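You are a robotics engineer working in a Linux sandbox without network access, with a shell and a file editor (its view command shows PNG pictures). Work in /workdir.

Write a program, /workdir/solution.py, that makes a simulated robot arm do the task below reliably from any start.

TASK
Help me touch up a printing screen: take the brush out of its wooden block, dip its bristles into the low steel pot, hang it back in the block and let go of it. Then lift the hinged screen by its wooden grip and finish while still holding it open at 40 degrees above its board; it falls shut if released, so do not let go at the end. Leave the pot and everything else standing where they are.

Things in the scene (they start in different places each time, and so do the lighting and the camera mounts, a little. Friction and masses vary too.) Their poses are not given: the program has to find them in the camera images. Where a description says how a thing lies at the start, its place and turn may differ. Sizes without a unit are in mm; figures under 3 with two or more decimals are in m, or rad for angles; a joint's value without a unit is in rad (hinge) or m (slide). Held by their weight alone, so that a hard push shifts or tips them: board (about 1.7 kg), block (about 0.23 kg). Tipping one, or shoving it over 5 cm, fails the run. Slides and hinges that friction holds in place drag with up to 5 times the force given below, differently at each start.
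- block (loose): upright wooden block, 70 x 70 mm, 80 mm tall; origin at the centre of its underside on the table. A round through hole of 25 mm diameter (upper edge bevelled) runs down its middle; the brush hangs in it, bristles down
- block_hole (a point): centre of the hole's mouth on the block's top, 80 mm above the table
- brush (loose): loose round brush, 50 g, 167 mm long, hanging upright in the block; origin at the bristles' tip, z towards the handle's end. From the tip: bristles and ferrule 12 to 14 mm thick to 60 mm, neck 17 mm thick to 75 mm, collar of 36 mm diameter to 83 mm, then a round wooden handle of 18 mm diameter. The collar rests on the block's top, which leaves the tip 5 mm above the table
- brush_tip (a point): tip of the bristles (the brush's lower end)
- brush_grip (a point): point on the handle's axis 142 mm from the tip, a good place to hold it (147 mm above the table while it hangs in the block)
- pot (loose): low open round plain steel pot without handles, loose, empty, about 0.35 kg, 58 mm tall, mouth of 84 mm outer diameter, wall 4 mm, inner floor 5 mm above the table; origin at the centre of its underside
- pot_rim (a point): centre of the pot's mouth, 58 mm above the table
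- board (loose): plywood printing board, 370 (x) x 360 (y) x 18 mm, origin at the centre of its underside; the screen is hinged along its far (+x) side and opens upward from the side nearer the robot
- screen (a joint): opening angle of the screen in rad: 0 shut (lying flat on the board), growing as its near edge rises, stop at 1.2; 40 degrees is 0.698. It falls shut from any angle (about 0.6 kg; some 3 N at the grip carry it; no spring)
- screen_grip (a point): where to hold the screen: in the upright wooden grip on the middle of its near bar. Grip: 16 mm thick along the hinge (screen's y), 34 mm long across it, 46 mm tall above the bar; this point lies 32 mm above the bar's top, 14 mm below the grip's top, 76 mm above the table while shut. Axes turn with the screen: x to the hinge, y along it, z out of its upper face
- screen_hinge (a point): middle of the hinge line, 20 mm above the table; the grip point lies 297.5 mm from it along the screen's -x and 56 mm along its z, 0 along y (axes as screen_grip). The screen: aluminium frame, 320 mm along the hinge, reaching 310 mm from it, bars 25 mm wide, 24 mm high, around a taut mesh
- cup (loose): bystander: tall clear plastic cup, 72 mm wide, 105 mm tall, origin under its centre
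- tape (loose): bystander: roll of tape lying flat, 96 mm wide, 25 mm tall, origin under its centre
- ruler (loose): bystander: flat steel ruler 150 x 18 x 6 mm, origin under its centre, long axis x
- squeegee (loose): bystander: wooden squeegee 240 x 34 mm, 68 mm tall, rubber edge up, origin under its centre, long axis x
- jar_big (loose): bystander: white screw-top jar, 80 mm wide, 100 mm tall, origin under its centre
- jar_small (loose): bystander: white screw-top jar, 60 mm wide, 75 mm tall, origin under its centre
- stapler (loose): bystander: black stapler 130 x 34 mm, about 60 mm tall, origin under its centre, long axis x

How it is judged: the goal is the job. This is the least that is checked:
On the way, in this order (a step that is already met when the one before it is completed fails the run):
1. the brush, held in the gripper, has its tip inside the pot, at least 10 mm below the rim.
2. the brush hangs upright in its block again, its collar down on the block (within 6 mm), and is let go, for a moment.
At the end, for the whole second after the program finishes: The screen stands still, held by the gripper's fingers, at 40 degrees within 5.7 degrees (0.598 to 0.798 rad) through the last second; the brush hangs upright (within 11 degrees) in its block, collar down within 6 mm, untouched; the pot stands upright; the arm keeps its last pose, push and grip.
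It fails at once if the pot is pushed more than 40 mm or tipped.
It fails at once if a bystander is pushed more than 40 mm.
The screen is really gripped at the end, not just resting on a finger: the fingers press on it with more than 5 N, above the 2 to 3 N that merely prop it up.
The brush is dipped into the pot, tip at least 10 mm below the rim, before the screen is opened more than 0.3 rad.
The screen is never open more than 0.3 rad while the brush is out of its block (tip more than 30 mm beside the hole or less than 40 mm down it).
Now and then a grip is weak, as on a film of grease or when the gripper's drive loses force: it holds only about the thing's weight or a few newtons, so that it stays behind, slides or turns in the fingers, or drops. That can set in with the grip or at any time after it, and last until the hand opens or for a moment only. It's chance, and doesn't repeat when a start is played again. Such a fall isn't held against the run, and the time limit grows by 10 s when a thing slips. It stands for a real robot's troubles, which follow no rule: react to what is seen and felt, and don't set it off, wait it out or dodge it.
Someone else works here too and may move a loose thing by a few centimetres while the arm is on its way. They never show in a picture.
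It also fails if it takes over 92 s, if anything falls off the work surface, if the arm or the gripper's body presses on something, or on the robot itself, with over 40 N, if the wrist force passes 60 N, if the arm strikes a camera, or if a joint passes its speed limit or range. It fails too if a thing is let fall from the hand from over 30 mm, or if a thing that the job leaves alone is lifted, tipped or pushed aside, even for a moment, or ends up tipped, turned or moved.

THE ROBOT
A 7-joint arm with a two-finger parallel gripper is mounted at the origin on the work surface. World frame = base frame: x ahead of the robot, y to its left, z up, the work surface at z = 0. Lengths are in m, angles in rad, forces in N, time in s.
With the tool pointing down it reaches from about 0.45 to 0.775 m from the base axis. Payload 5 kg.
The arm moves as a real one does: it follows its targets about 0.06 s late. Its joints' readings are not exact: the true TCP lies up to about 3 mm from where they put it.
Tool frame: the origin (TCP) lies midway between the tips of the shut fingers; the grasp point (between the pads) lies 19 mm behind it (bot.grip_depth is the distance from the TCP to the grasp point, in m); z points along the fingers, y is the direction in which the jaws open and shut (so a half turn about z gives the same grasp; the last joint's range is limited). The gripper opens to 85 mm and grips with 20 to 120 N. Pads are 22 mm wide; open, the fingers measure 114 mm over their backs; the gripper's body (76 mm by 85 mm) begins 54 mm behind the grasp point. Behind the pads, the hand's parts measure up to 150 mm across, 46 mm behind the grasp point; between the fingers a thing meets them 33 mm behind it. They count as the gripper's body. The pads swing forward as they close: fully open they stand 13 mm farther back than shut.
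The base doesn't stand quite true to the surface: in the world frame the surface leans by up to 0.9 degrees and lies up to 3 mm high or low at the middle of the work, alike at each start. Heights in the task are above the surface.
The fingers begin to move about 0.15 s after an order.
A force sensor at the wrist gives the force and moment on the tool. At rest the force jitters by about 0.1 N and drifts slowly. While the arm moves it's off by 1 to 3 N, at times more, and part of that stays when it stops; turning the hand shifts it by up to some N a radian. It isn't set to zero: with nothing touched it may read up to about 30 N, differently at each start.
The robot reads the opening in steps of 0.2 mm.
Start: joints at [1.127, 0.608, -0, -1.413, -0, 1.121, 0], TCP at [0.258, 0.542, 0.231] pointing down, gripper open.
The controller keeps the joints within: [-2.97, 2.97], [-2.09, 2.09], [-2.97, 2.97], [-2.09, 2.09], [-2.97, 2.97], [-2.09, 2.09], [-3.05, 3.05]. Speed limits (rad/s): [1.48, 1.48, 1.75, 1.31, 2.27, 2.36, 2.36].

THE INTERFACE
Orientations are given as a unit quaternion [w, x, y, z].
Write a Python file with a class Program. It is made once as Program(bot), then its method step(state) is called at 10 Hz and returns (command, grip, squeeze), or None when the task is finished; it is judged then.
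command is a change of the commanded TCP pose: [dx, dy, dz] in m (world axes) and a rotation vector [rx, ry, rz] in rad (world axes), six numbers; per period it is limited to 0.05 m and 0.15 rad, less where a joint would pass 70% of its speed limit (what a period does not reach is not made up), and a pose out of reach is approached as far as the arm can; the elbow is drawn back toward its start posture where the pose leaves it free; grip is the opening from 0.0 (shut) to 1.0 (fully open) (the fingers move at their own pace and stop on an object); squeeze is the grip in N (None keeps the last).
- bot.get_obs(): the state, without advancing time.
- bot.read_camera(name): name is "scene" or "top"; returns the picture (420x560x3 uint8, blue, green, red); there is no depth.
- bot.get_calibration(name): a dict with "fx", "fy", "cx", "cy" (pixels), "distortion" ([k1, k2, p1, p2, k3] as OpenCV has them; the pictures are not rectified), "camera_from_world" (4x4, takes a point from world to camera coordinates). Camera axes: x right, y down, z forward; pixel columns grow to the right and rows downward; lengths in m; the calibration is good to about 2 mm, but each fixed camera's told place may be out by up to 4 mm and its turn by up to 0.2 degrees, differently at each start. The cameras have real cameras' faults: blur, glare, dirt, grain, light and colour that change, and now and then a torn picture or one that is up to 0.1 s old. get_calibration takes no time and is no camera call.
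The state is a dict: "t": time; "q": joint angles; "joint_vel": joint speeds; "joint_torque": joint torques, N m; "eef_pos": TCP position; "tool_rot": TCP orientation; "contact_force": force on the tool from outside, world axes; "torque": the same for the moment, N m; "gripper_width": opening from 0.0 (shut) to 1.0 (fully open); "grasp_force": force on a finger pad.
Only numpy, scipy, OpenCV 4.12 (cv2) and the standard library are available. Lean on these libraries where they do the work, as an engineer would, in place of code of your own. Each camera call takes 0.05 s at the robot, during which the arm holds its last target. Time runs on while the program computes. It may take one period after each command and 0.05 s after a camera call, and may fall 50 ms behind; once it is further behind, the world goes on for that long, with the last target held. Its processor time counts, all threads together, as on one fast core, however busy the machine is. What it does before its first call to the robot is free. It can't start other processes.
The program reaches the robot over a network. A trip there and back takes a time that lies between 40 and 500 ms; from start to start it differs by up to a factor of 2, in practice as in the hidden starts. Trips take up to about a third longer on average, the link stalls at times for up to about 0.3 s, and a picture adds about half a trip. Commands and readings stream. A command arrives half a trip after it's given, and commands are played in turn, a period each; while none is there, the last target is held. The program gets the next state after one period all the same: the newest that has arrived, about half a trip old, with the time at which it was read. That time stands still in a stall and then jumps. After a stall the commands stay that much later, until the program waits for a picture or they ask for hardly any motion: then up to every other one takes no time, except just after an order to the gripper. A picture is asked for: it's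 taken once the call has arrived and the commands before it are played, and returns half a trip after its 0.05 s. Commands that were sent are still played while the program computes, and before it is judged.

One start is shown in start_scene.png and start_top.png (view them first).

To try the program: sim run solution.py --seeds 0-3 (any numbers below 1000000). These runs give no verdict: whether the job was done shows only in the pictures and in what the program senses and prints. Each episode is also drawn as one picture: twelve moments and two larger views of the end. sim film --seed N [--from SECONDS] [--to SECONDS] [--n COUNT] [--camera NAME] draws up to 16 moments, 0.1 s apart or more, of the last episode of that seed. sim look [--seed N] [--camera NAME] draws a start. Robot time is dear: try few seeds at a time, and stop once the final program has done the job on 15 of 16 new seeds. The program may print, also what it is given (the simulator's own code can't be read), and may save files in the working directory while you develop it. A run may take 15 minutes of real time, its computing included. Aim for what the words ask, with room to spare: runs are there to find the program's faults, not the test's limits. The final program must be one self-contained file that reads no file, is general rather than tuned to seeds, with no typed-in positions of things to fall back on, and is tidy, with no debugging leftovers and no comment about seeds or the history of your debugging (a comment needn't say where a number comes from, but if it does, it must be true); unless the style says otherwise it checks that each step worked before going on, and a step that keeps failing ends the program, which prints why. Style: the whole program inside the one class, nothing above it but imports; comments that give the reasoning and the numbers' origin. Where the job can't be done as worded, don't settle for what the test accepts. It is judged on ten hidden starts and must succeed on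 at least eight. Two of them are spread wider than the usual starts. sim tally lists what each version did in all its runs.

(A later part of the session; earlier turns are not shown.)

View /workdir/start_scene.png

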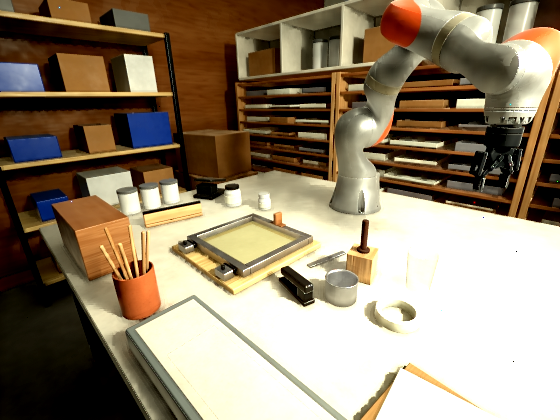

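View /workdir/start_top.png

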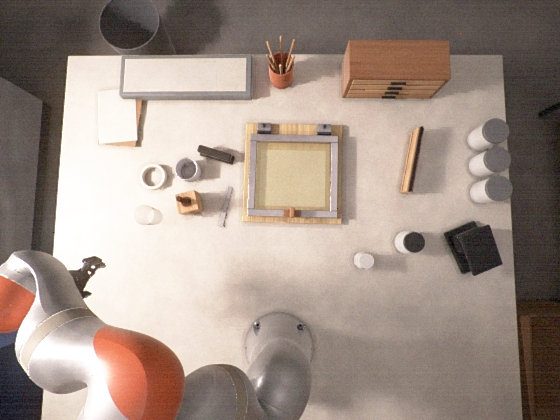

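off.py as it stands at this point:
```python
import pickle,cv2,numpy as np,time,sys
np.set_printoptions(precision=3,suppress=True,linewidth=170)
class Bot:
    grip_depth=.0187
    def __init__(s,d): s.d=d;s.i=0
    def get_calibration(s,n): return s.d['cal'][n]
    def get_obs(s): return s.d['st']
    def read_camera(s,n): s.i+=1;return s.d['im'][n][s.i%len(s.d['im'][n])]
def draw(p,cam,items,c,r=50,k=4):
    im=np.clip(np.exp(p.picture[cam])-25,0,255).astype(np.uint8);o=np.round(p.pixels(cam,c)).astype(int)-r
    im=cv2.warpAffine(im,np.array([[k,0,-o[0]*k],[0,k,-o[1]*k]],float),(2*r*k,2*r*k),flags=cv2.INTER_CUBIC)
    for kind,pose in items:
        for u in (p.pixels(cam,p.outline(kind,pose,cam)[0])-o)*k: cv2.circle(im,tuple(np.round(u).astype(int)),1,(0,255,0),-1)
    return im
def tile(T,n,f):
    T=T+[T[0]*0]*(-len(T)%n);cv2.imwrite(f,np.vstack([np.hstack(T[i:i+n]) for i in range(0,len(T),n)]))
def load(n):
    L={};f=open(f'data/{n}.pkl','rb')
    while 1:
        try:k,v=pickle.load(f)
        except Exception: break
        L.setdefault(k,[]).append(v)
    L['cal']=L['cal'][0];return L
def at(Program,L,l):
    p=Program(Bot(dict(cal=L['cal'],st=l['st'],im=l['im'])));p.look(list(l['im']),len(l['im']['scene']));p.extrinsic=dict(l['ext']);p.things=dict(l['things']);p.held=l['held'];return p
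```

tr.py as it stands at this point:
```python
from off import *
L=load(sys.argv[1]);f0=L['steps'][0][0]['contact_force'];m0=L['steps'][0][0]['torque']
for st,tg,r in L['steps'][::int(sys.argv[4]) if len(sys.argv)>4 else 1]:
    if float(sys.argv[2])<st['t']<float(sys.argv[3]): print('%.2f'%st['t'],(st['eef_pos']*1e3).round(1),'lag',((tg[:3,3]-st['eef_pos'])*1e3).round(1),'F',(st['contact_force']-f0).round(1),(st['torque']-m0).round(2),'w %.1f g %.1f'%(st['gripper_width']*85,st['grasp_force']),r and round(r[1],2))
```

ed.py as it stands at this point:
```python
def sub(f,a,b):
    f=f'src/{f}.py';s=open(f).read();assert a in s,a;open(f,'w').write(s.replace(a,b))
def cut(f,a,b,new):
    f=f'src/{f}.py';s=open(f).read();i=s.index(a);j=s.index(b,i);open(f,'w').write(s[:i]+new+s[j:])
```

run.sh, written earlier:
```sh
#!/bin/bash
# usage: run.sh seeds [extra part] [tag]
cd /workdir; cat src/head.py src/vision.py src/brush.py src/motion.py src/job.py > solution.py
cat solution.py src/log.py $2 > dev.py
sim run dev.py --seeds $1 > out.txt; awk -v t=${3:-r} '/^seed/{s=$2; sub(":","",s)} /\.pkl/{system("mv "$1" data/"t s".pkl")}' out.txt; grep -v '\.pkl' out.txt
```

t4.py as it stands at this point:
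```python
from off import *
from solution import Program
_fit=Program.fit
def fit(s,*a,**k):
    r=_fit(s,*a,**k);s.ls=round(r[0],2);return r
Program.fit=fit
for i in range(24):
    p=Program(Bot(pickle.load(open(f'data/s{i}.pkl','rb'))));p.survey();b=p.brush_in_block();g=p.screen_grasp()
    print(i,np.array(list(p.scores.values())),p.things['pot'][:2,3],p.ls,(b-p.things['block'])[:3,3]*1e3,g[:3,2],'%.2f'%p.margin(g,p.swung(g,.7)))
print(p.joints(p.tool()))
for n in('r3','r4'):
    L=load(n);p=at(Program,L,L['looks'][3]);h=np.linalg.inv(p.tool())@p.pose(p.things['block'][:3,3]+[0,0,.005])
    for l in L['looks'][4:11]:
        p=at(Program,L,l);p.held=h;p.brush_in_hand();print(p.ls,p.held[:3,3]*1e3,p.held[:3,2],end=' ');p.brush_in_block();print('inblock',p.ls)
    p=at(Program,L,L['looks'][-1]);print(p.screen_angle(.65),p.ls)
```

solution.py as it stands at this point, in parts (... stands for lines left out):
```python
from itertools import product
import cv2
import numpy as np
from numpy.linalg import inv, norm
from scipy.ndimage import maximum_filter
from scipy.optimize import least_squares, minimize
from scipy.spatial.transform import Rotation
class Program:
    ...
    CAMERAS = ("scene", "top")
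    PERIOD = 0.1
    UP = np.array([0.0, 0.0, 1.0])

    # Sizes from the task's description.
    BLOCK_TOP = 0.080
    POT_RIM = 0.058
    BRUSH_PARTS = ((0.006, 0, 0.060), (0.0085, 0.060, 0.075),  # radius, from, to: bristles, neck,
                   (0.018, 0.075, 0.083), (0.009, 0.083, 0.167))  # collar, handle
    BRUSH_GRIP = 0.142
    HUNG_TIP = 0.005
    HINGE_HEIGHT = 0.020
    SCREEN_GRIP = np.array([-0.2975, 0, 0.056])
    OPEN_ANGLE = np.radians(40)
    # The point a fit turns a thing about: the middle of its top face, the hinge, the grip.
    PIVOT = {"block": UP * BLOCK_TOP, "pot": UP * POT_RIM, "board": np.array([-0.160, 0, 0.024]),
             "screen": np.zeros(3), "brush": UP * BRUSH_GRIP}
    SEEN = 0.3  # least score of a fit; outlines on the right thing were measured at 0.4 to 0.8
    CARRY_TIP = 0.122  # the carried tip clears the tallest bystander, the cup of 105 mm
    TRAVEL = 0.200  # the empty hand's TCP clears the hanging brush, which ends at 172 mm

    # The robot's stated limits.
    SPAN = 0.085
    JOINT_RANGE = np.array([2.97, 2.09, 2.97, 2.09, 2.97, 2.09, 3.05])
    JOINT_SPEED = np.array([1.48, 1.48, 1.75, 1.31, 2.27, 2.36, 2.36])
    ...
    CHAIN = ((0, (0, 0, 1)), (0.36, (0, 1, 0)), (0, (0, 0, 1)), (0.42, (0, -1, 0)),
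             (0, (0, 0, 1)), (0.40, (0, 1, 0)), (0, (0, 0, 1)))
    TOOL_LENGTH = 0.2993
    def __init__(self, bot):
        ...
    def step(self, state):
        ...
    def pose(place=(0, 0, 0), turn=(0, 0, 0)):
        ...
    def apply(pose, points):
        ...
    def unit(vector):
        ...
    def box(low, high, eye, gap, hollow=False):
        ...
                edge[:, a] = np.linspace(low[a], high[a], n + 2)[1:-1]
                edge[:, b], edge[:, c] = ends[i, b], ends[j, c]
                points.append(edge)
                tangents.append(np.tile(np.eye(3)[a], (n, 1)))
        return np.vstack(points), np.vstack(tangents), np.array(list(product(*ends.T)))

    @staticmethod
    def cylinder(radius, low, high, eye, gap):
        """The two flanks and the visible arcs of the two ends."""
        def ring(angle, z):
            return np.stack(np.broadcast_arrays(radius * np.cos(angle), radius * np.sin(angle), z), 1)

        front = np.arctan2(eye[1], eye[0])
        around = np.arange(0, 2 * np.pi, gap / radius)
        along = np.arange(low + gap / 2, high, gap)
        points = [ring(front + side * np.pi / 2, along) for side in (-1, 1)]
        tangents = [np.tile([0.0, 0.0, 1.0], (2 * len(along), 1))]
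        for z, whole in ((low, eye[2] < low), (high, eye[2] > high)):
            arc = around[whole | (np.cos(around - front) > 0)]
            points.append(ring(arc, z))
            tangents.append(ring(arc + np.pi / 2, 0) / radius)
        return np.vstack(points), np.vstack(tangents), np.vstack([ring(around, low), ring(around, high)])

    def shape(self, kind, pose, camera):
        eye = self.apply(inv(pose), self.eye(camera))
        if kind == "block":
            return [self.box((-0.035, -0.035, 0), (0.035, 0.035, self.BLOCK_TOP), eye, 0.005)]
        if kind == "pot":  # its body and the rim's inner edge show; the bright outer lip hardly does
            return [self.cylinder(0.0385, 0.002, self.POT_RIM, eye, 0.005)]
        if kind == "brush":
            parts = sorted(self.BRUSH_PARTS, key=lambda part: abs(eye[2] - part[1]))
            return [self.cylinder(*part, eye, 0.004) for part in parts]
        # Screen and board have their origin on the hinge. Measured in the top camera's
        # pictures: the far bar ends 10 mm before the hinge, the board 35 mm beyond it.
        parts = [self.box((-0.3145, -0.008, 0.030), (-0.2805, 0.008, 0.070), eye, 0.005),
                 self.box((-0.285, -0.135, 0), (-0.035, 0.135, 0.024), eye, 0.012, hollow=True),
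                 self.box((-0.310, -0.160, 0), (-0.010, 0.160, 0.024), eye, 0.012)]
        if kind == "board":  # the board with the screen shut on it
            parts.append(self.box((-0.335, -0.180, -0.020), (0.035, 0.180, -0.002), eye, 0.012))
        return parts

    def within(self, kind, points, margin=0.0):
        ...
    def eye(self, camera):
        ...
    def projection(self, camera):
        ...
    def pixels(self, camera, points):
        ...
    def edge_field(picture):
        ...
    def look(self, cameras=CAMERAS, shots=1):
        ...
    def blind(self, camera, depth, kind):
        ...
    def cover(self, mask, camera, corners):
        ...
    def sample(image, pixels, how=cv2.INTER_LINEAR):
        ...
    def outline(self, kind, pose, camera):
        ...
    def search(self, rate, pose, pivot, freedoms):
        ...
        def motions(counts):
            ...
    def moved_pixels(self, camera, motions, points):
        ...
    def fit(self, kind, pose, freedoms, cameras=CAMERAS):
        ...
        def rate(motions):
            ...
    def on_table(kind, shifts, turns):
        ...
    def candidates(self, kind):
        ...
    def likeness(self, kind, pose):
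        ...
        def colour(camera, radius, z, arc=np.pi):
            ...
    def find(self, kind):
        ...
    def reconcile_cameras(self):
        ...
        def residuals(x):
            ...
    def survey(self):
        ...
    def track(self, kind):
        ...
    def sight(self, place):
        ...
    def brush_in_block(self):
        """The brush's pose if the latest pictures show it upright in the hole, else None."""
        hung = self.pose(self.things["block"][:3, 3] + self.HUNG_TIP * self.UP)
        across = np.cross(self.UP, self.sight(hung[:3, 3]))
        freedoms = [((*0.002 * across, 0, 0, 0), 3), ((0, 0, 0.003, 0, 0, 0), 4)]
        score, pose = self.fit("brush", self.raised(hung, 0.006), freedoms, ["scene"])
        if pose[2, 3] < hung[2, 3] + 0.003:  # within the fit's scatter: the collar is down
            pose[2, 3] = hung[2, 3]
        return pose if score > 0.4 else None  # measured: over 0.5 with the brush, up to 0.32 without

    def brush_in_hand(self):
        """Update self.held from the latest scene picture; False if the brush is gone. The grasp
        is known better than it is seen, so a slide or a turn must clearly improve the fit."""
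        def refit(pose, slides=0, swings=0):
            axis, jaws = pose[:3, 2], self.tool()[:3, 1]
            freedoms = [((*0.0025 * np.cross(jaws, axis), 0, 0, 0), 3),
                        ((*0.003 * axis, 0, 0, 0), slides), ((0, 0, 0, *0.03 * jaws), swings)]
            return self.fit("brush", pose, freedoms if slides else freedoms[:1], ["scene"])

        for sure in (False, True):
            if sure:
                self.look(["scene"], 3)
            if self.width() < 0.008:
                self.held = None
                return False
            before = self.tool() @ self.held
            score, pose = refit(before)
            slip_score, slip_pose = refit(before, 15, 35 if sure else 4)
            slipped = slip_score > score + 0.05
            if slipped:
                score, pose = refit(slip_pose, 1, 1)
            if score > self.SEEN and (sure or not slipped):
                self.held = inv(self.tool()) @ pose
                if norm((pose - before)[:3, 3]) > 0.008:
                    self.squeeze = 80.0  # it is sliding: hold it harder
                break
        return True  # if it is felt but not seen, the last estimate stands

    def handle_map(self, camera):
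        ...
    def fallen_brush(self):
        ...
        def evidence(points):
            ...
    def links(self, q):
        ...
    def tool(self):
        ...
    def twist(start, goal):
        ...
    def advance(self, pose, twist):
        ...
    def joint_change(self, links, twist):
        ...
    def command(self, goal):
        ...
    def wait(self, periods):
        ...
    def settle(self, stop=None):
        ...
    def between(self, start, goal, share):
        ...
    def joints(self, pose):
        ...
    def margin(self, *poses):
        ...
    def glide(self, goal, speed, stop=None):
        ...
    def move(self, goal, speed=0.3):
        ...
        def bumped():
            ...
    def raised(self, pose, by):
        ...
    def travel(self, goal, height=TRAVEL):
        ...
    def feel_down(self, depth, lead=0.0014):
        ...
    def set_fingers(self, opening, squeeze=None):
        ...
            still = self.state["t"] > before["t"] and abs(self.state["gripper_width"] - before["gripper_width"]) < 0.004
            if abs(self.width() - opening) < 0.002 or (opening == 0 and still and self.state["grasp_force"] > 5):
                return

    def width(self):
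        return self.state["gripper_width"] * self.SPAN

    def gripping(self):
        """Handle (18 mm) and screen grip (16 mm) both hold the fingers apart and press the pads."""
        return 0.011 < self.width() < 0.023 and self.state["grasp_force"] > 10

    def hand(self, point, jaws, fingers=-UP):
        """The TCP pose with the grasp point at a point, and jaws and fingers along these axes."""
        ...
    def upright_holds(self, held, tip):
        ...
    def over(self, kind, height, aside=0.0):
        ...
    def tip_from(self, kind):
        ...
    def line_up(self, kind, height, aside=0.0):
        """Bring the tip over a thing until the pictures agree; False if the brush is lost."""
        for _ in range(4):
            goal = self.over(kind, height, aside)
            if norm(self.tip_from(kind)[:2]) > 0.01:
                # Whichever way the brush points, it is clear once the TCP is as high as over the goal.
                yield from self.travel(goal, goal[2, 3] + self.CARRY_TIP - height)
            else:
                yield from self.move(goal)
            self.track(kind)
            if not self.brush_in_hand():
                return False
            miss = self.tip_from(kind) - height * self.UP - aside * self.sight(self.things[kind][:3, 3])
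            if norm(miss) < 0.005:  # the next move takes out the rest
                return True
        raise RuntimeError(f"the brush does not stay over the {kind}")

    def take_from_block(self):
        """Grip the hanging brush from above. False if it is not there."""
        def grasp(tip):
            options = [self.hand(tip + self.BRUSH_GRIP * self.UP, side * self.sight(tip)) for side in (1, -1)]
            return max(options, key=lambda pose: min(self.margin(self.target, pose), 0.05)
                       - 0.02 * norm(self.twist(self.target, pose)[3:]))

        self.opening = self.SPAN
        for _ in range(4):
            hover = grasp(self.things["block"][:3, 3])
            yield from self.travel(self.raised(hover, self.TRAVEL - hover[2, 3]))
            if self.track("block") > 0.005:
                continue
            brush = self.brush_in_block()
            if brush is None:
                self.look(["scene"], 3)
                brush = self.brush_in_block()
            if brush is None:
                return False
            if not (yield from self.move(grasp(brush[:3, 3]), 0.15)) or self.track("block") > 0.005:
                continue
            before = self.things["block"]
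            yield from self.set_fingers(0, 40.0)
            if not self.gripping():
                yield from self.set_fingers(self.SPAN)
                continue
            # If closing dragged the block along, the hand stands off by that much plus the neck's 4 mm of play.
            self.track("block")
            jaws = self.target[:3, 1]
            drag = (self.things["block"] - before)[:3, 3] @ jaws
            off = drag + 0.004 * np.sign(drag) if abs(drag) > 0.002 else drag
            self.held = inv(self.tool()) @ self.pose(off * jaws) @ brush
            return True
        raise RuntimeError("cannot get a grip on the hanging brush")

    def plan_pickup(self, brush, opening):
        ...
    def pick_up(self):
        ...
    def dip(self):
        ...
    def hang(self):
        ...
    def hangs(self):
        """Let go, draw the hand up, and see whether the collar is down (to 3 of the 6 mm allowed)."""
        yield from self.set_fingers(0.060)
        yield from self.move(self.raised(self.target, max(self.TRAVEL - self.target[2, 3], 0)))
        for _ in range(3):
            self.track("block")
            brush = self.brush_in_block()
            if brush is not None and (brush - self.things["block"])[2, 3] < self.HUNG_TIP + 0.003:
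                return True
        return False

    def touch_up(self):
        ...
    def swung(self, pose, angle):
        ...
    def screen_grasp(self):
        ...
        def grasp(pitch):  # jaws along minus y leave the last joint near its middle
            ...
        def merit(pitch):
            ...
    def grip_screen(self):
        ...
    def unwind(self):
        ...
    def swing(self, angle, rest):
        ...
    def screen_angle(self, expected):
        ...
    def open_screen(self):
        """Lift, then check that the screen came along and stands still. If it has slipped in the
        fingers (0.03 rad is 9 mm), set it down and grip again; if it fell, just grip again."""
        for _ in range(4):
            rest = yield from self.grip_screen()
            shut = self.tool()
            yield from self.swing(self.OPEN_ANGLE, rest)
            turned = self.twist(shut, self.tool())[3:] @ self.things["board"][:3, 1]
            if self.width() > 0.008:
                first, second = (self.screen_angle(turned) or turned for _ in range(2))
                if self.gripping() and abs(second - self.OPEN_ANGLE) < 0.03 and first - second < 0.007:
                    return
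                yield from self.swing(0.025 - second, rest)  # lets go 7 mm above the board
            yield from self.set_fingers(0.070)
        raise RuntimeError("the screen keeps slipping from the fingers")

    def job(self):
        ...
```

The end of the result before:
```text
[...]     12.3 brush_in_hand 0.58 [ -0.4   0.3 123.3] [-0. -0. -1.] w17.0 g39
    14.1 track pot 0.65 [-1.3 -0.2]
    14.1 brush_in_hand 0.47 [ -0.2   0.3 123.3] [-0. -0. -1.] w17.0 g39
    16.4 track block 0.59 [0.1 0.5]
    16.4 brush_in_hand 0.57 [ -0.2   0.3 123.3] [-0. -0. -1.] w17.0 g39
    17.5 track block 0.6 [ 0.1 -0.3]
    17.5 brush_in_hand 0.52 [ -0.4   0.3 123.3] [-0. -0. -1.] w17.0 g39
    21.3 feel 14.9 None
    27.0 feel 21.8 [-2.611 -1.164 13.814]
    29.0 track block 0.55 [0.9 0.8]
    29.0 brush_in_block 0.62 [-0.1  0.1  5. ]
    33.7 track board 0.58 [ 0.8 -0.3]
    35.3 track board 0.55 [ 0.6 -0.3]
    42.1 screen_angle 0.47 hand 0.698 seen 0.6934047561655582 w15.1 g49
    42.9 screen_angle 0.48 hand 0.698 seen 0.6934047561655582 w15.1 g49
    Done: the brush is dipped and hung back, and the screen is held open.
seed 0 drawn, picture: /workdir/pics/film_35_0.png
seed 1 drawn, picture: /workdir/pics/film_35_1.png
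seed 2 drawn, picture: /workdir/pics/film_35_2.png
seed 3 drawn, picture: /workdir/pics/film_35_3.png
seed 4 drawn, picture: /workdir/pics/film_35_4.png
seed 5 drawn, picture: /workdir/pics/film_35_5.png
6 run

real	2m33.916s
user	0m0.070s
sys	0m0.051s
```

```bash
cd /workdir; cat > t5.py <<'E'
from off import *
from solution import Program
S=[];A=[]
for n in range(6):
    L=load(f'r{n}');h=None
    for l in L['looks']:
        if l['held'] is None: continue
        if h is None: h=l['held']
        p=at(Program,L,l);q=p.tool()@h
        if q[2,3]<.06: continue
        j=p.tool()[:3,1];x=np.cross(j,q[:3,2]);q=p.fit('brush',q,[((*.0025*x,0,0,0),3)],['scene'])[1];S.append((p,q,x,j))
        xx=np.cross(p.UP,p.sight(q[:3,3]));v,u=np.mgrid[.15:-.02:-.00025,-.04:.04:.00025]
        A.append(p.sample(p.picture['scene'],p.pixels('scene',q[:3,3]+u[...,None]*xx+v[...,None]*p.UP)))
cv2.imwrite('pics/a.png',np.uint8(np.clip(np.exp(np.hstack([np.mean(A,0)]+A[::6]))-25,0,255)))
cyl=Program.cylinder
def mk(parts):
    def shape(s,kind,pose,cam,o=Program.__dict__.get('_o') or Program.shape):
        if kind!='brush': return o(s,kind,pose,cam)
        eye=s.apply(np.linalg.inv(pose),s.eye(cam));out=[]
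        for r,a,b,e,g in parts:
            P,T,C=cyl(r,a,b,eye,g)
            k=np.ones(len(P),bool) if e else T[:,2]==1
            if e==2: k=(T[:,2]==1)|(P[:,2]==a)|(P[:,:2]@eye[:2]<0)
            out.append((P[k],T[k],C))
        return out
    return shape
Program._o=Program.shape
V={'cur':[(.009,.083,.167,1,.004),(.018,.075,.083,1,.004),(.0085,.06,.075,1,.004),(.006,0,.06,1,.004)],
'noends':[(.009,.083,.167,0,.004),(.018,.075,.083,1,.004),(.0085,.06,.075,0,.004),(.006,0,.06,0,.004)],
'sil':[(.009,.083,.167,0,.004),(.018,.075,.083,2,.004),(.0085,.06,.075,1,.004),(.006,0,.06,0,.004)],
'sil2':[(.009,.083,.167,0,.004),(.018,.075,.083,2,.003),(.0085,.06,.075,1,.004),(.007,.03,.06,0,.004),(.0055,.012,.03,0,.004),(.004,0,.012,1,.004)],
'sil3':[(.0085,.083,.167,0,.004),(.017,.076,.082,2,.003),(.0085,.06,.075,1,.004),(.007,.03,.06,0,.004),(.0055,.012,.03,0,.004),(.004,0,.012,1,.004)],
'taper':[(.009,.083,.167,0,.004),(.018,.075,.083,1,.004),(.0085,.06,.075,1,.004),(.007,.03,.06,0,.004),(.0055,.012,.03,0,.004),(.004,0,.012,1,.004)]}
for k,v in V.items():
    Program.shape=mk(v);R=[]
    for p,q,x,j in S:
        f=[((*.0025*x,0,0,0),3),((0,0,.003,0,0,0),15),((0,0,0,*.03*j),4)]
        a=p.fit('brush',q,f[:1],['scene']);b=p.fit('brush',q,f,['scene']);t=p.twist(q,b[1]);R.append((a[0],b[0]-a[0],t[2]*1e3,t[3:]@j))
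    print(k,np.mean(R,0),np.std(R,0),np.min(R,0),np.max(R,0))
E
python3 t5.py; python3 tr.py r3 8.5 12 2;python3 tr.py r3 25.5 28 3
```

View /workdir/pics/a.png

```text
cur [ 0.474  0.028 -0.741  0.01 ] [0.067 0.027 1.774 0.009] [ 0.375  0.    -3.923 -0.004] [0.586 0.092 1.851 0.028]
noends [ 0.519  0.016 -0.162  0.008] [0.074 0.013 1.857 0.012] [ 0.401 -0.    -3.849 -0.02 ] [0.641 0.042 3.5   0.03 ]
sil [0.599 0.029 0.612 0.008] [0.073 0.025 1.673 0.011] [ 0.471  0.001 -2.033 -0.019] [0.748 0.106 3.292 0.029]
sil2 [0.596 0.036 0.591 0.01 ] [0.061 0.028 1.586 0.01 ] [ 0.509  0.005 -1.738 -0.008] [0.749 0.126 3.462 0.036]
sil3 [0.625 0.042 0.336 0.009] [0.055 0.032 1.745 0.012] [ 0.553  0.004 -2.289 -0.015] [0.767 0.137 3.296 0.034]
taper [ 0.521  0.021 -0.303  0.01 ] [0.057 0.018 1.753 0.011] [ 0.428  0.    -3.455 -0.004] [0.639 0.056 3.278 0.035]
8.52 [557.  339.6 128.6] lag [-0.  0. -0.] F [-0.2 -0.1 -0.6] [-0.    0.02  0.  ] w 79.5 g 0.0 0.0
8.72 [557.  339.6 128.6] lag [0. 0. 0.] F [-0.5  0.  -0.7] [-0.01  0.02  0.  ] w 51.4 g 0.0 0.0
8.92 [557.  339.6 128.6] lag [ 0. -0.  0.] F [-0.4 -0.1 -0.6] [0.01 0.01 0.01] w 20.1 g 0.0 0.0
9.12 [557.  339.6 128.6] lag [-0.   0.   6.4] F [-0.2 -0.2 -0.4] [-0.04  0.06  0.01] w 17.0 g 38.9 0.0
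9.73 [556.8 339.5 131.9] lag [ 0.2  0.1 42.7] F [-0.1 -0.7 -1.4] [ 0.   -0.01  0.  ] w 17.1 g 26.2 0.0
9.93 [556.9 339.6 163.8] lag [ 0.1  0.  58.4] F [-0.9 -0.8 -0.7] [0.01 0.   0.01] w 17.1 g 26.2 0.0
10.13 [557.1 339.7 211.7] lag [-0.1 -0.1 33.6] F [-0.7  0.1 -1. ] [ 0.01 -0.02 -0.  ] w 17.1 g 26.2 0.0
10.33 [557.2 339.7 242.7] lag [-17.7 -10.5   2.6] F [-0.7 -0.6 -0.6] [0.01 0.01 0.01] w 17.1 g 26.2 0.0
10.53 [546.5 333.4 245.2] lag [-24.9 -14.7   0.1] F [ 0.6  0.6 -0.9] [ 0.02 -0.04 -0.01] w 17.1 g 26.2 0.0
10.73 [523.1 319.6 245.4] lag [-21.8 -12.9  -0.1] F [-0.6 -0.7 -1.6] [-0.04  0.07 -0.  ] w 17.1 g 26.2 0.0
10.93 [503.5 307.9 245.4] lag [-22.8 -13.5  -0.1] F [-1.2 -0.8 -0.7] [-0.03  0.07  0.02] w 17.1 g 26.2 0.0
11.13 [482.5 295.5 245.4] lag [-20.6 -12.3  -0.1] F [-1.  -0.6 -1.4] [-0.02  0.08 -0.  ] w 17.1 g 26.2 0.0
11.33 [462.2 283.4 245.4] lag [-25.9 -15.4  -0.1] F [-1.6 -0.9 -1.4] [-0.06  0.1  -0.01] w 17.1 g 26.2 0.0
11.53 [441.8 271.3 245.3] lag [-9.3 -5.5  0. ] F [-1.2  0.1 -0.9] [-0.02  0.04  0.  ] w 17.1 g 26.2 0.0
11.73 [432.5 265.8 245.4] lag [ 0.1  0.  -2.3] F [-0.6 -0.3 -1.5] [-0.01  0.02 -0.01] w 17.1 g 26.2 0.0
25.69 [557.3 339.1 132.6] lag [-0.  -0.  -1.1] F [-0.1 -0.3 -0.8] [0.   0.01 0.01] w 17.1 g 26.2 0.0
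25.99 [557.3 339.1 130.9] lag [-0.   0.  -1.2] F [-0.1  0.2 -1.5] [ 0.    0.01 -0.  ] w 17.1 g 26.2 0.0
26.29 [557.3 339.1 129.3] lag [-0.  -0.  -1.2] F [-0.1  0.2 -1.3] [ 0.01 -0.    0.01] w 17.1 g 26.2 0.0
26.59 [557.3 339.1 127.7] lag [-0.1 -0.  -1.3] F [-0.4 -0.1  2.2] [-0.07  0.13  0.01] w 17.1 g 26.2 0.0
26.89 [557.3 339.1 126. ] lag [-0.1 -0.1 -1.3] F [-0.3 -0.4  2.3] [-0.08  0.16 -0.01] w 17.1 g 26.2 0.0
27.19 [557.3 339.1 124.3] lag [-0.1 -0.1 -1.3] F [-0.7 -0.6  2.1] [-0.09  0.16  0.  ] w 17.1 g 26.2 0.0
27.49 [557.3 339.1 122.7] lag [-0.1 -0.  -0.7] F [-0.9 -0.4  2. ] [-0.1   0.18  0.01] w 17.1 g 26.2 0.0
27.79 [557.3 339.1 121.8] lag [-0.1 -0.   0.2] F [-0.7 -0.6  1.5] [-0.08  0.16 -0.  ] w 17.1 g 26.2 0.71
```

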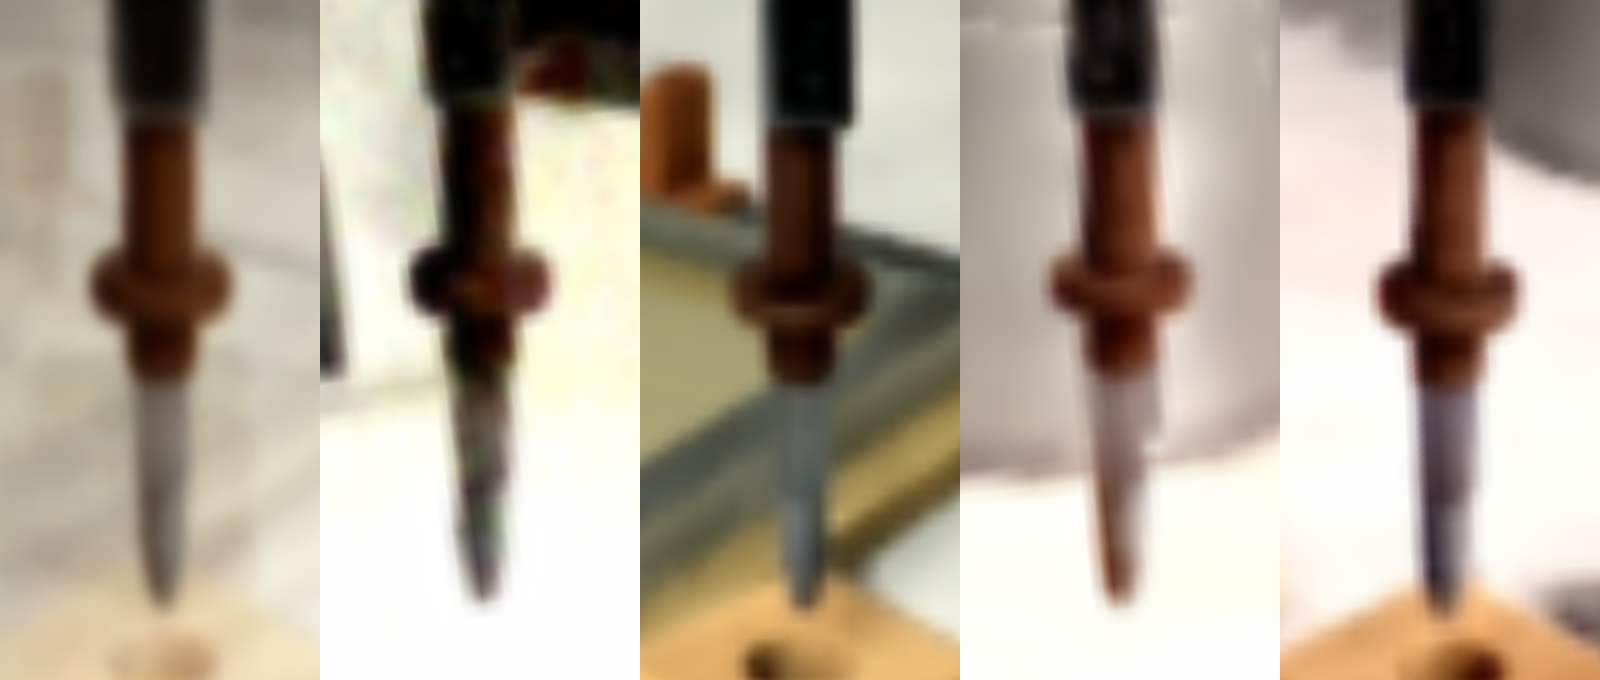

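```bash
cd /workdir; python3 - <<'E'
from ed import *
cut('head','    BRUSH_PARTS','    BRUSH_GRIP','''    # Radius, from, to, and the ends that show; the bristles' taper is read from pictures.
    BRUSH_PARTS = ((0.004, 0, 0.012, [0]), (0.0055, 0.012, 0.030, []),  # bristles
                   (0.007, 0.030, 0.060, []), (0.0085, 0.060, 0.075, [0.060]),  # ferrule, neck
                   (0.018, 0.075, 0.083, [0.075, 0.083]), (0.009, 0.083, 0.167, [0.167]))  # collar, handle
''')
sub('vision','''def cylinder(radius, low, high, eye, gap):
        """The two flanks and the visible arcs of the two ends."""''','''def cylinder(radius, low, high, ends, eye, gap, hollow=False):
        """The silhouette: two flanks and an arc of each given end. A hollow one shows its whole rim."""''')
sub('vision','''        for z, whole in ((low, eye[2] < low), (high, eye[2] > high)):
            arc = around[whole | (np.cos(around - front) > 0)]
''','''        near = np.cos(around - front) > 0
        for z in ends:
            facing = eye[2] > high if z == high else eye[2] < low
            arc = around[~near | hollow if facing else near]
''')
sub('vision','self.POT_RIM, eye, 0.005)','self.POT_RIM, (0.002, self.POT_RIM), eye, 0.005, hollow=True)')
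sub('vision','*part, eye, 0.004','*part, eye, 0.0035')
sub('brush','''so a slide or a turn must clearly improve the fit."""''','''so a slide or a turn must clearly improve the fit and
        exceed the scatter measured on a firmly held brush (3.5 mm, 0.04 rad)."""''')
sub('brush','''            slipped = slip_score > score + 0.05
''','''            slip = self.twist(pose, slip_pose)
            slipped = slip_score > score + 0.04 and (norm(slip[:3]) > 0.0045 or norm(slip[3:]) > 0.05)
''')
sub('brush','''        if pose[2, 3] < hung[2, 3] + 0.003:''','''        if pose[2, 3] < hung[2, 3] + 0.004:''')
sub('job','to 3 of the 6','to 4 of the 6');sub('job','self.HUNG_TIP + 0.003','self.HUNG_TIP + 0.004')
cut('motion','    def gripping','    def hand(','''    def gripping(self, share=0.25):
        """Is the handle (18 mm) or the screen's grip (16 mm) between the pads, with that share of the squeeze?"""
        return 0.011 < self.width() < 0.023 and self.state["grasp_force"] > share * self.squeeze

''')
cut('job','''            if not self.gripping():
                yield from self.set_fingers(self.SPAN)''','            jaws = self.target','''            self.track("block")
            if not self.gripping(self.FIRM):
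                yield from self.set_fingers(self.SPAN)
                continue
            # If closing dragged the block along, the hand stands off by that much plus the neck's 4 mm of play.
''')
sub('head','    CARRY_TIP','''    FIRM = 0.8  # least share of the ordered squeeze; a sound grip was measured at 0.98
    CARRY_TIP''')
sub('job','''        for _ in range(4):
            rest = yield''','''        for attempt in range(4):
            rest = yield''')
sub('job','''                if self.gripping() and abs(second - self.OPEN_ANGLE) < 0.03 and first - second < 0.007:
                    return
''','''                error, sinking = abs(second - self.OPEN_ANGLE), first - second > 0.007
                if self.gripping(self.FIRM) and error < 0.045 and not sinking:
                    return
                if attempt == 3 or self.state["t"] > 75:  # another try takes some 15 of the 92 s
                    if self.gripping() and error < 0.08 and not sinking:
                        return
                    break
''')
sub('job','''If it has slipped in the
        fingers (0.03 rad is 9 mm), set it down and grip again; if it fell, just grip again.''','''If the grip has gone weak or
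        slipped (0.045 rad is 13 mm; the camera errs by up to 0.02), set the screen down and grip again.''')
E
cat > src/drop.py <<'E'
P2=Program
class Program(P2):
    n=None
    def step(s,st):
        r=super().step(st)
        if r and s.held is not None and s.n is None:
            mode=int(s.things['board'][1,3]*-100)%3
            a,b=s.tip_from('pot'),s.tip_from('block')
            if (mode==0 and norm(a[:2])<.02 and a[2]<.03) or (mode==1 and norm(b[:2])>norm(a[:2])*.5) or (mode==2 and s.dipped and norm(a[:2])>.02):
                s.n=0;print('%.1f'%st['t'],'INJECT',mode)
        if r and s.n is not None and s.n<5:
            s.n+=1;return r[0],.27,r[2]
        return r
E
./run.sh 6-8 src/drop.py d; OPENBLAS_NUM_THREADS=1 python3 - <<'E'
exec(open('t4.py').read().split('print(p.joints')[0].replace("print(i,np.array(list(p.scores.values())),p.things['pot'][:2,3],p.ls,(b-p.things['block'])[:3,3]*1e3,g[:3,2],'%.2f'%p.margin(g,p.swung(g,.7)))","q=p.fit('brush',b,[((0,0,.003,0,0,0),3)],['scene'])[1];print(p.ls,'%.1f'%((q-p.things['block'])[2,3]*1e3),end=' | ')"))
E
```

```text
seed 6: stopped at 32.50 s: the force at the wrist passed 60 N (32.5 s, 1.87 s of it while the program computed)
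  peaks (forces smoothed over 0.04 s; joint_speed as a share of its limit): {'wrist_N': 61.87, 'joint_speed': 0.52}
  printed:
    1.3 survey {'board': (np.float64(0.59), [0.758, -0.165, 0.018]), 'block': (np.float64(0.5), [0.585, 0.226, 0.001]), 'pot': (np.float64(0.56), [0.612, 0.342, 0.0])}
    7.3 track block 0.52 [-0.4 -0.7]
    7.3 brush_in_block 0.83 [ 0.4 -0.5  5. ]
    8.8 track block 0.56 [-0.5 -0.3]
    10.2 track block 0.45 [0.7 0.5]
    11.3 INJECT 1
    13.6 track pot 0.61 [-4.1 -0.3]
    14.3 brush_in_hand 0.11 [  0.    0.9 123.3] [-0.  0. -1.] w23.0 g0
    16.1 track pot 0.59 [-0.5 -0.1]
    16.1 brush_in_hand LOST
    16.5 track block 0.53 [-0.9 -0.4]
    16.5 brush_in_block 0.1 None
    23.9 track board 0.58 [-0.1  0.2]
    24.3 track block 0.51 [0.1 0.6]
    24.8 track pot 0.55 [ 2.7 -0.3]
    24.8 brush_in_block 0.07 None
    26.2 fallen_brush 0.47 (array([0.576, 0.379, 0.063]), array([ 0.402,  0.86 , -0.315]))
    27.9 fallen_brush 0.48 (array([0.576, 0.379, 0.062]), array([ 0.403,  0.862, -0.307]))
    27.9 plan_pickup [0.639 0.512 0.013] f[ 0.303 -0.122 -0.945] j[ 0.896 -0.302  0.326]
seed 7: ran (84.93 s, 1.95 s of it while the program computed)
  peaks (forces smoothed over 0.04 s; joint_speed as a share of its limit): {'wrist_N': 18.72, 'joint_speed': 0.64}
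  printed:
    1.6 survey {'board': (np.float64(0.56), [0.746, -0.191, 0.02]), 'block': (np.float64(0.62), [0.564, 0.205, -0.0]), 'pot': (np.float64(0.71), [0.357, 0.378, 0.0])}
    7.6 track block 0.72 [ 0.  -0.1]
    7.6 brush_in_block 0.82 [ 0.3 -0.4  5. ]
    9.3 track block 0.77 [ 0.1 -0. ]
    10.7 track block 0.74 [-0.4 -0.2]
    12.2 INJECT 1
    15.5 track pot 0.49 [0.6 1.5]
    15.5 brush_in_hand LOST
    16.0 track block 0.68 [-0.6 -0.1]
    16.0 brush_in_block 0.09 None
    21.7 track board 0.56 [0.2 0.2]
    22.3 track block 0.67 [0. 0.]
    24.4 track pot 0.49 [0. 0.]
    24.4 brush_in_block -0.01 None
    26.1 fallen_brush 0.29 (array([0.44 , 0.329, 0.066]), array([-0.827,  0.561,  0.043]))
    28.1 fallen_brush 0.28 (array([0.44 , 0.329, 0.066]), array([-0.826,  0.561,  0.045]))
    28.1 plan_pickup [0.309 0.41  0.055] f[-0.19  -0.285 -0.939] j[-0.515 -0.786  0.343]
    39.7 feel 9.8 None
    47.1 track pot 0.72 [-2.5 -2.9]
    47.1 brush_in_hand 0.52 [153.8   0.   -9.7] [-0.999 -0.    -0.045] w16.5 g39
    48.0 track pot 0.74 [0. 0.]
    48.0 brush_in_hand 0.48 [153.8   0.  -11. ] [-0.999 -0.    -0.045] w16.5 g39
    53.3 track pot 0.73 [-0.6 -0.6]
    53.3 brush_in_hand 0.61 [153.8   0.   -9.6] [-0.999 -0.    -0.045] w16.5 g39
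    58.3 track block 0.7 [-0.3  0. ]
    58.3 brush_in_hand 0.68 [153.8   0.  -10.3] [-0.999 -0.    -0.045] w16.5 g39
    59.5 track block 0.68 [0.3 0. ]
    59.5 brush_in_hand 0.72 [153.8   0.  -10.8] [-0.999 -0.    -0.045] w16.5 g39
    63.3 feel 14.8 None
    68.7 feel 20.0 [ 1.439 -1.366 10.281]
    70.6 track block 0.67 [0.7 0.5]
    70.6 brush_in_block 0.82 [-0.3  0.4  5. ]
    75.2 track board 0.57 [-0.1  0. ]
    76.8 track board 0.55 [0.1 0.2]
    82.7 screen_angle 0.58 hand 0.698 seen 0.6975984873929189 w15.1 g49
    83.6 screen_angle 0.58 hand 0.698 seen 0.6975984873929189 w15.1 g49
    Done: the brush is dipped and hung back, and the screen is held open.
seed 8: ran (71.99 s, 2.34 s of it while the program computed)
  peaks (forces smoothed over 0.04 s; joint_speed as a share of its limit): {'wrist_N': 18.63, 'joint_speed': 0.65}; upsets: ['board was moved 16 mm at 31.0 s']
  printed:
    1.0 survey {'board': (np.float64(0.57), [0.735, 0.017, 0.018]), 'block': (np.float64(0.47), [0.513, 0.221, 0.0]), 'pot': (np.float64(0.67), [0.475, 0.347, 0.0])}
    6.3 track block 0.5 [-1.3 -0.7]
    6.3 brush_in_block 0.84 [-0.1  0.2  5. ]
    7.7 track block 0.54 [1.1 0.6]
    9.0 track block 0.55 [ 0.  -0.1]
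    11.0 track pot 0.63 [0.3 1. ]
    11.0 brush_in_hand 0.68 [  1.2  -0.1 123.3] [-0.  0. -1.] w17.0 g39
    12.7 track pot 0.6 [-1.4 -1.2]
    12.7 brush_in_hand 0.61 [  1.   -0.1 123.3] [-0.  0. -1.] w17.0 g39
    13.8 INJECT 2
    15.7 track block 0.5 [2.1 1.7]
    15.7 brush_in_hand LOST
    17.0 track block 0.5 [0. 0.]
    17.0 brush_in_block 0.09 None
    17.3 track block 0.5 [-0.1 -0. ]
    17.3 brush_in_block 0.09 None
    17.6 track block 0.49 [0. 0.]
    17.6 brush_in_block 0.09 None
    18.0 track block 0.49 [0. 0.]
    18.0 brush_in_block 0.09 None
    23.4 track board 0.54 [ 0.2 -0.2]
    23.7 track block 0.52 [-1.3 -1.7]
    24.1 track pot 0.67 [ 0.9 -0.3]
    24.1 brush_in_block 0.04 None
    25.1 fallen_brush 0.51 (array([0.519, 0.191, 0.086]), array([ 0.337, -0.888, -0.312]))
    26.6 fallen_brush 0.5 (array([0.52 , 0.191, 0.086]), array([ 0.33 , -0.889, -0.319]))
    26.6 plan_pickup [0.562 0.077 0.027] f[-0.246  0.663 -0.707] j[0.938 0.348 0.   ]
    34.6 feel 6.8 [-0.975 -1.769  9.709]
    44.1 track block 0.53 [0. 0.]
    44.1 brush_in_hand 0.59 [124.8   0.   46.7] [-0.896 -0.    -0.445] w16.5 g39
    45.0 track block 0.49 [ 0.5 -0.1]
    45.0 brush_in_hand 0.62 [125.    0.   46.4] [-0.896 -0.    -0.445] w16.5 g39
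    48.4 feel 14.8 None
    54.1 feel 21.5 [-2.418  1.51  12.005]
    55.9 track block 0.51 [0.9 0.6]
    55.9 brush_in_block 0.84 [ 0.8 -1.2  5. ]
    61.0 track board 0.57 [10.5 14.1] MOVED
    63.1 track board 0.57 [ 0.3 -0.1]
    64.9 track board 0.57 [-0.2  0.4]
    70.1 screen_angle 0.32 hand 0.698 seen 0.7100070402156828 w15.3 g50
    70.7 screen_angle 0.32 hand 0.698 seen 0.7125070402156827 w15.3 g50
    Done: the brush is dipped and hung back, and the screen is held open.
seed 6 drawn, picture: /workdir/pics/film_38_6.png
seed 7 drawn, picture: /workdir/pics/film_38_7.png
seed 8 drawn, picture: /workdir/pics/film_38_8.png
3 run
0.82 5.7 | 0.82 4.2 | 0.72 4.7 | 0.72 5.5 | 0.8 5.7 | 0.85 6.9 | 0.79 5.6 | 0.83 5.4 | 0.83 4.1 | 0.77 5.4 | 0.78 6.0 | 0.79 5.3 | 0.76 5.0 | 0.83 4.7 | 0.8 4.5 | 0.83 5.8 | 0.84 4.7 | 0.8 7.3 | 0.79 5.6 | 0.79 5.6 | 0.71 5.3 | 0.79 3.9 | 0.77 6.2 | 0.79 4.6 |
```

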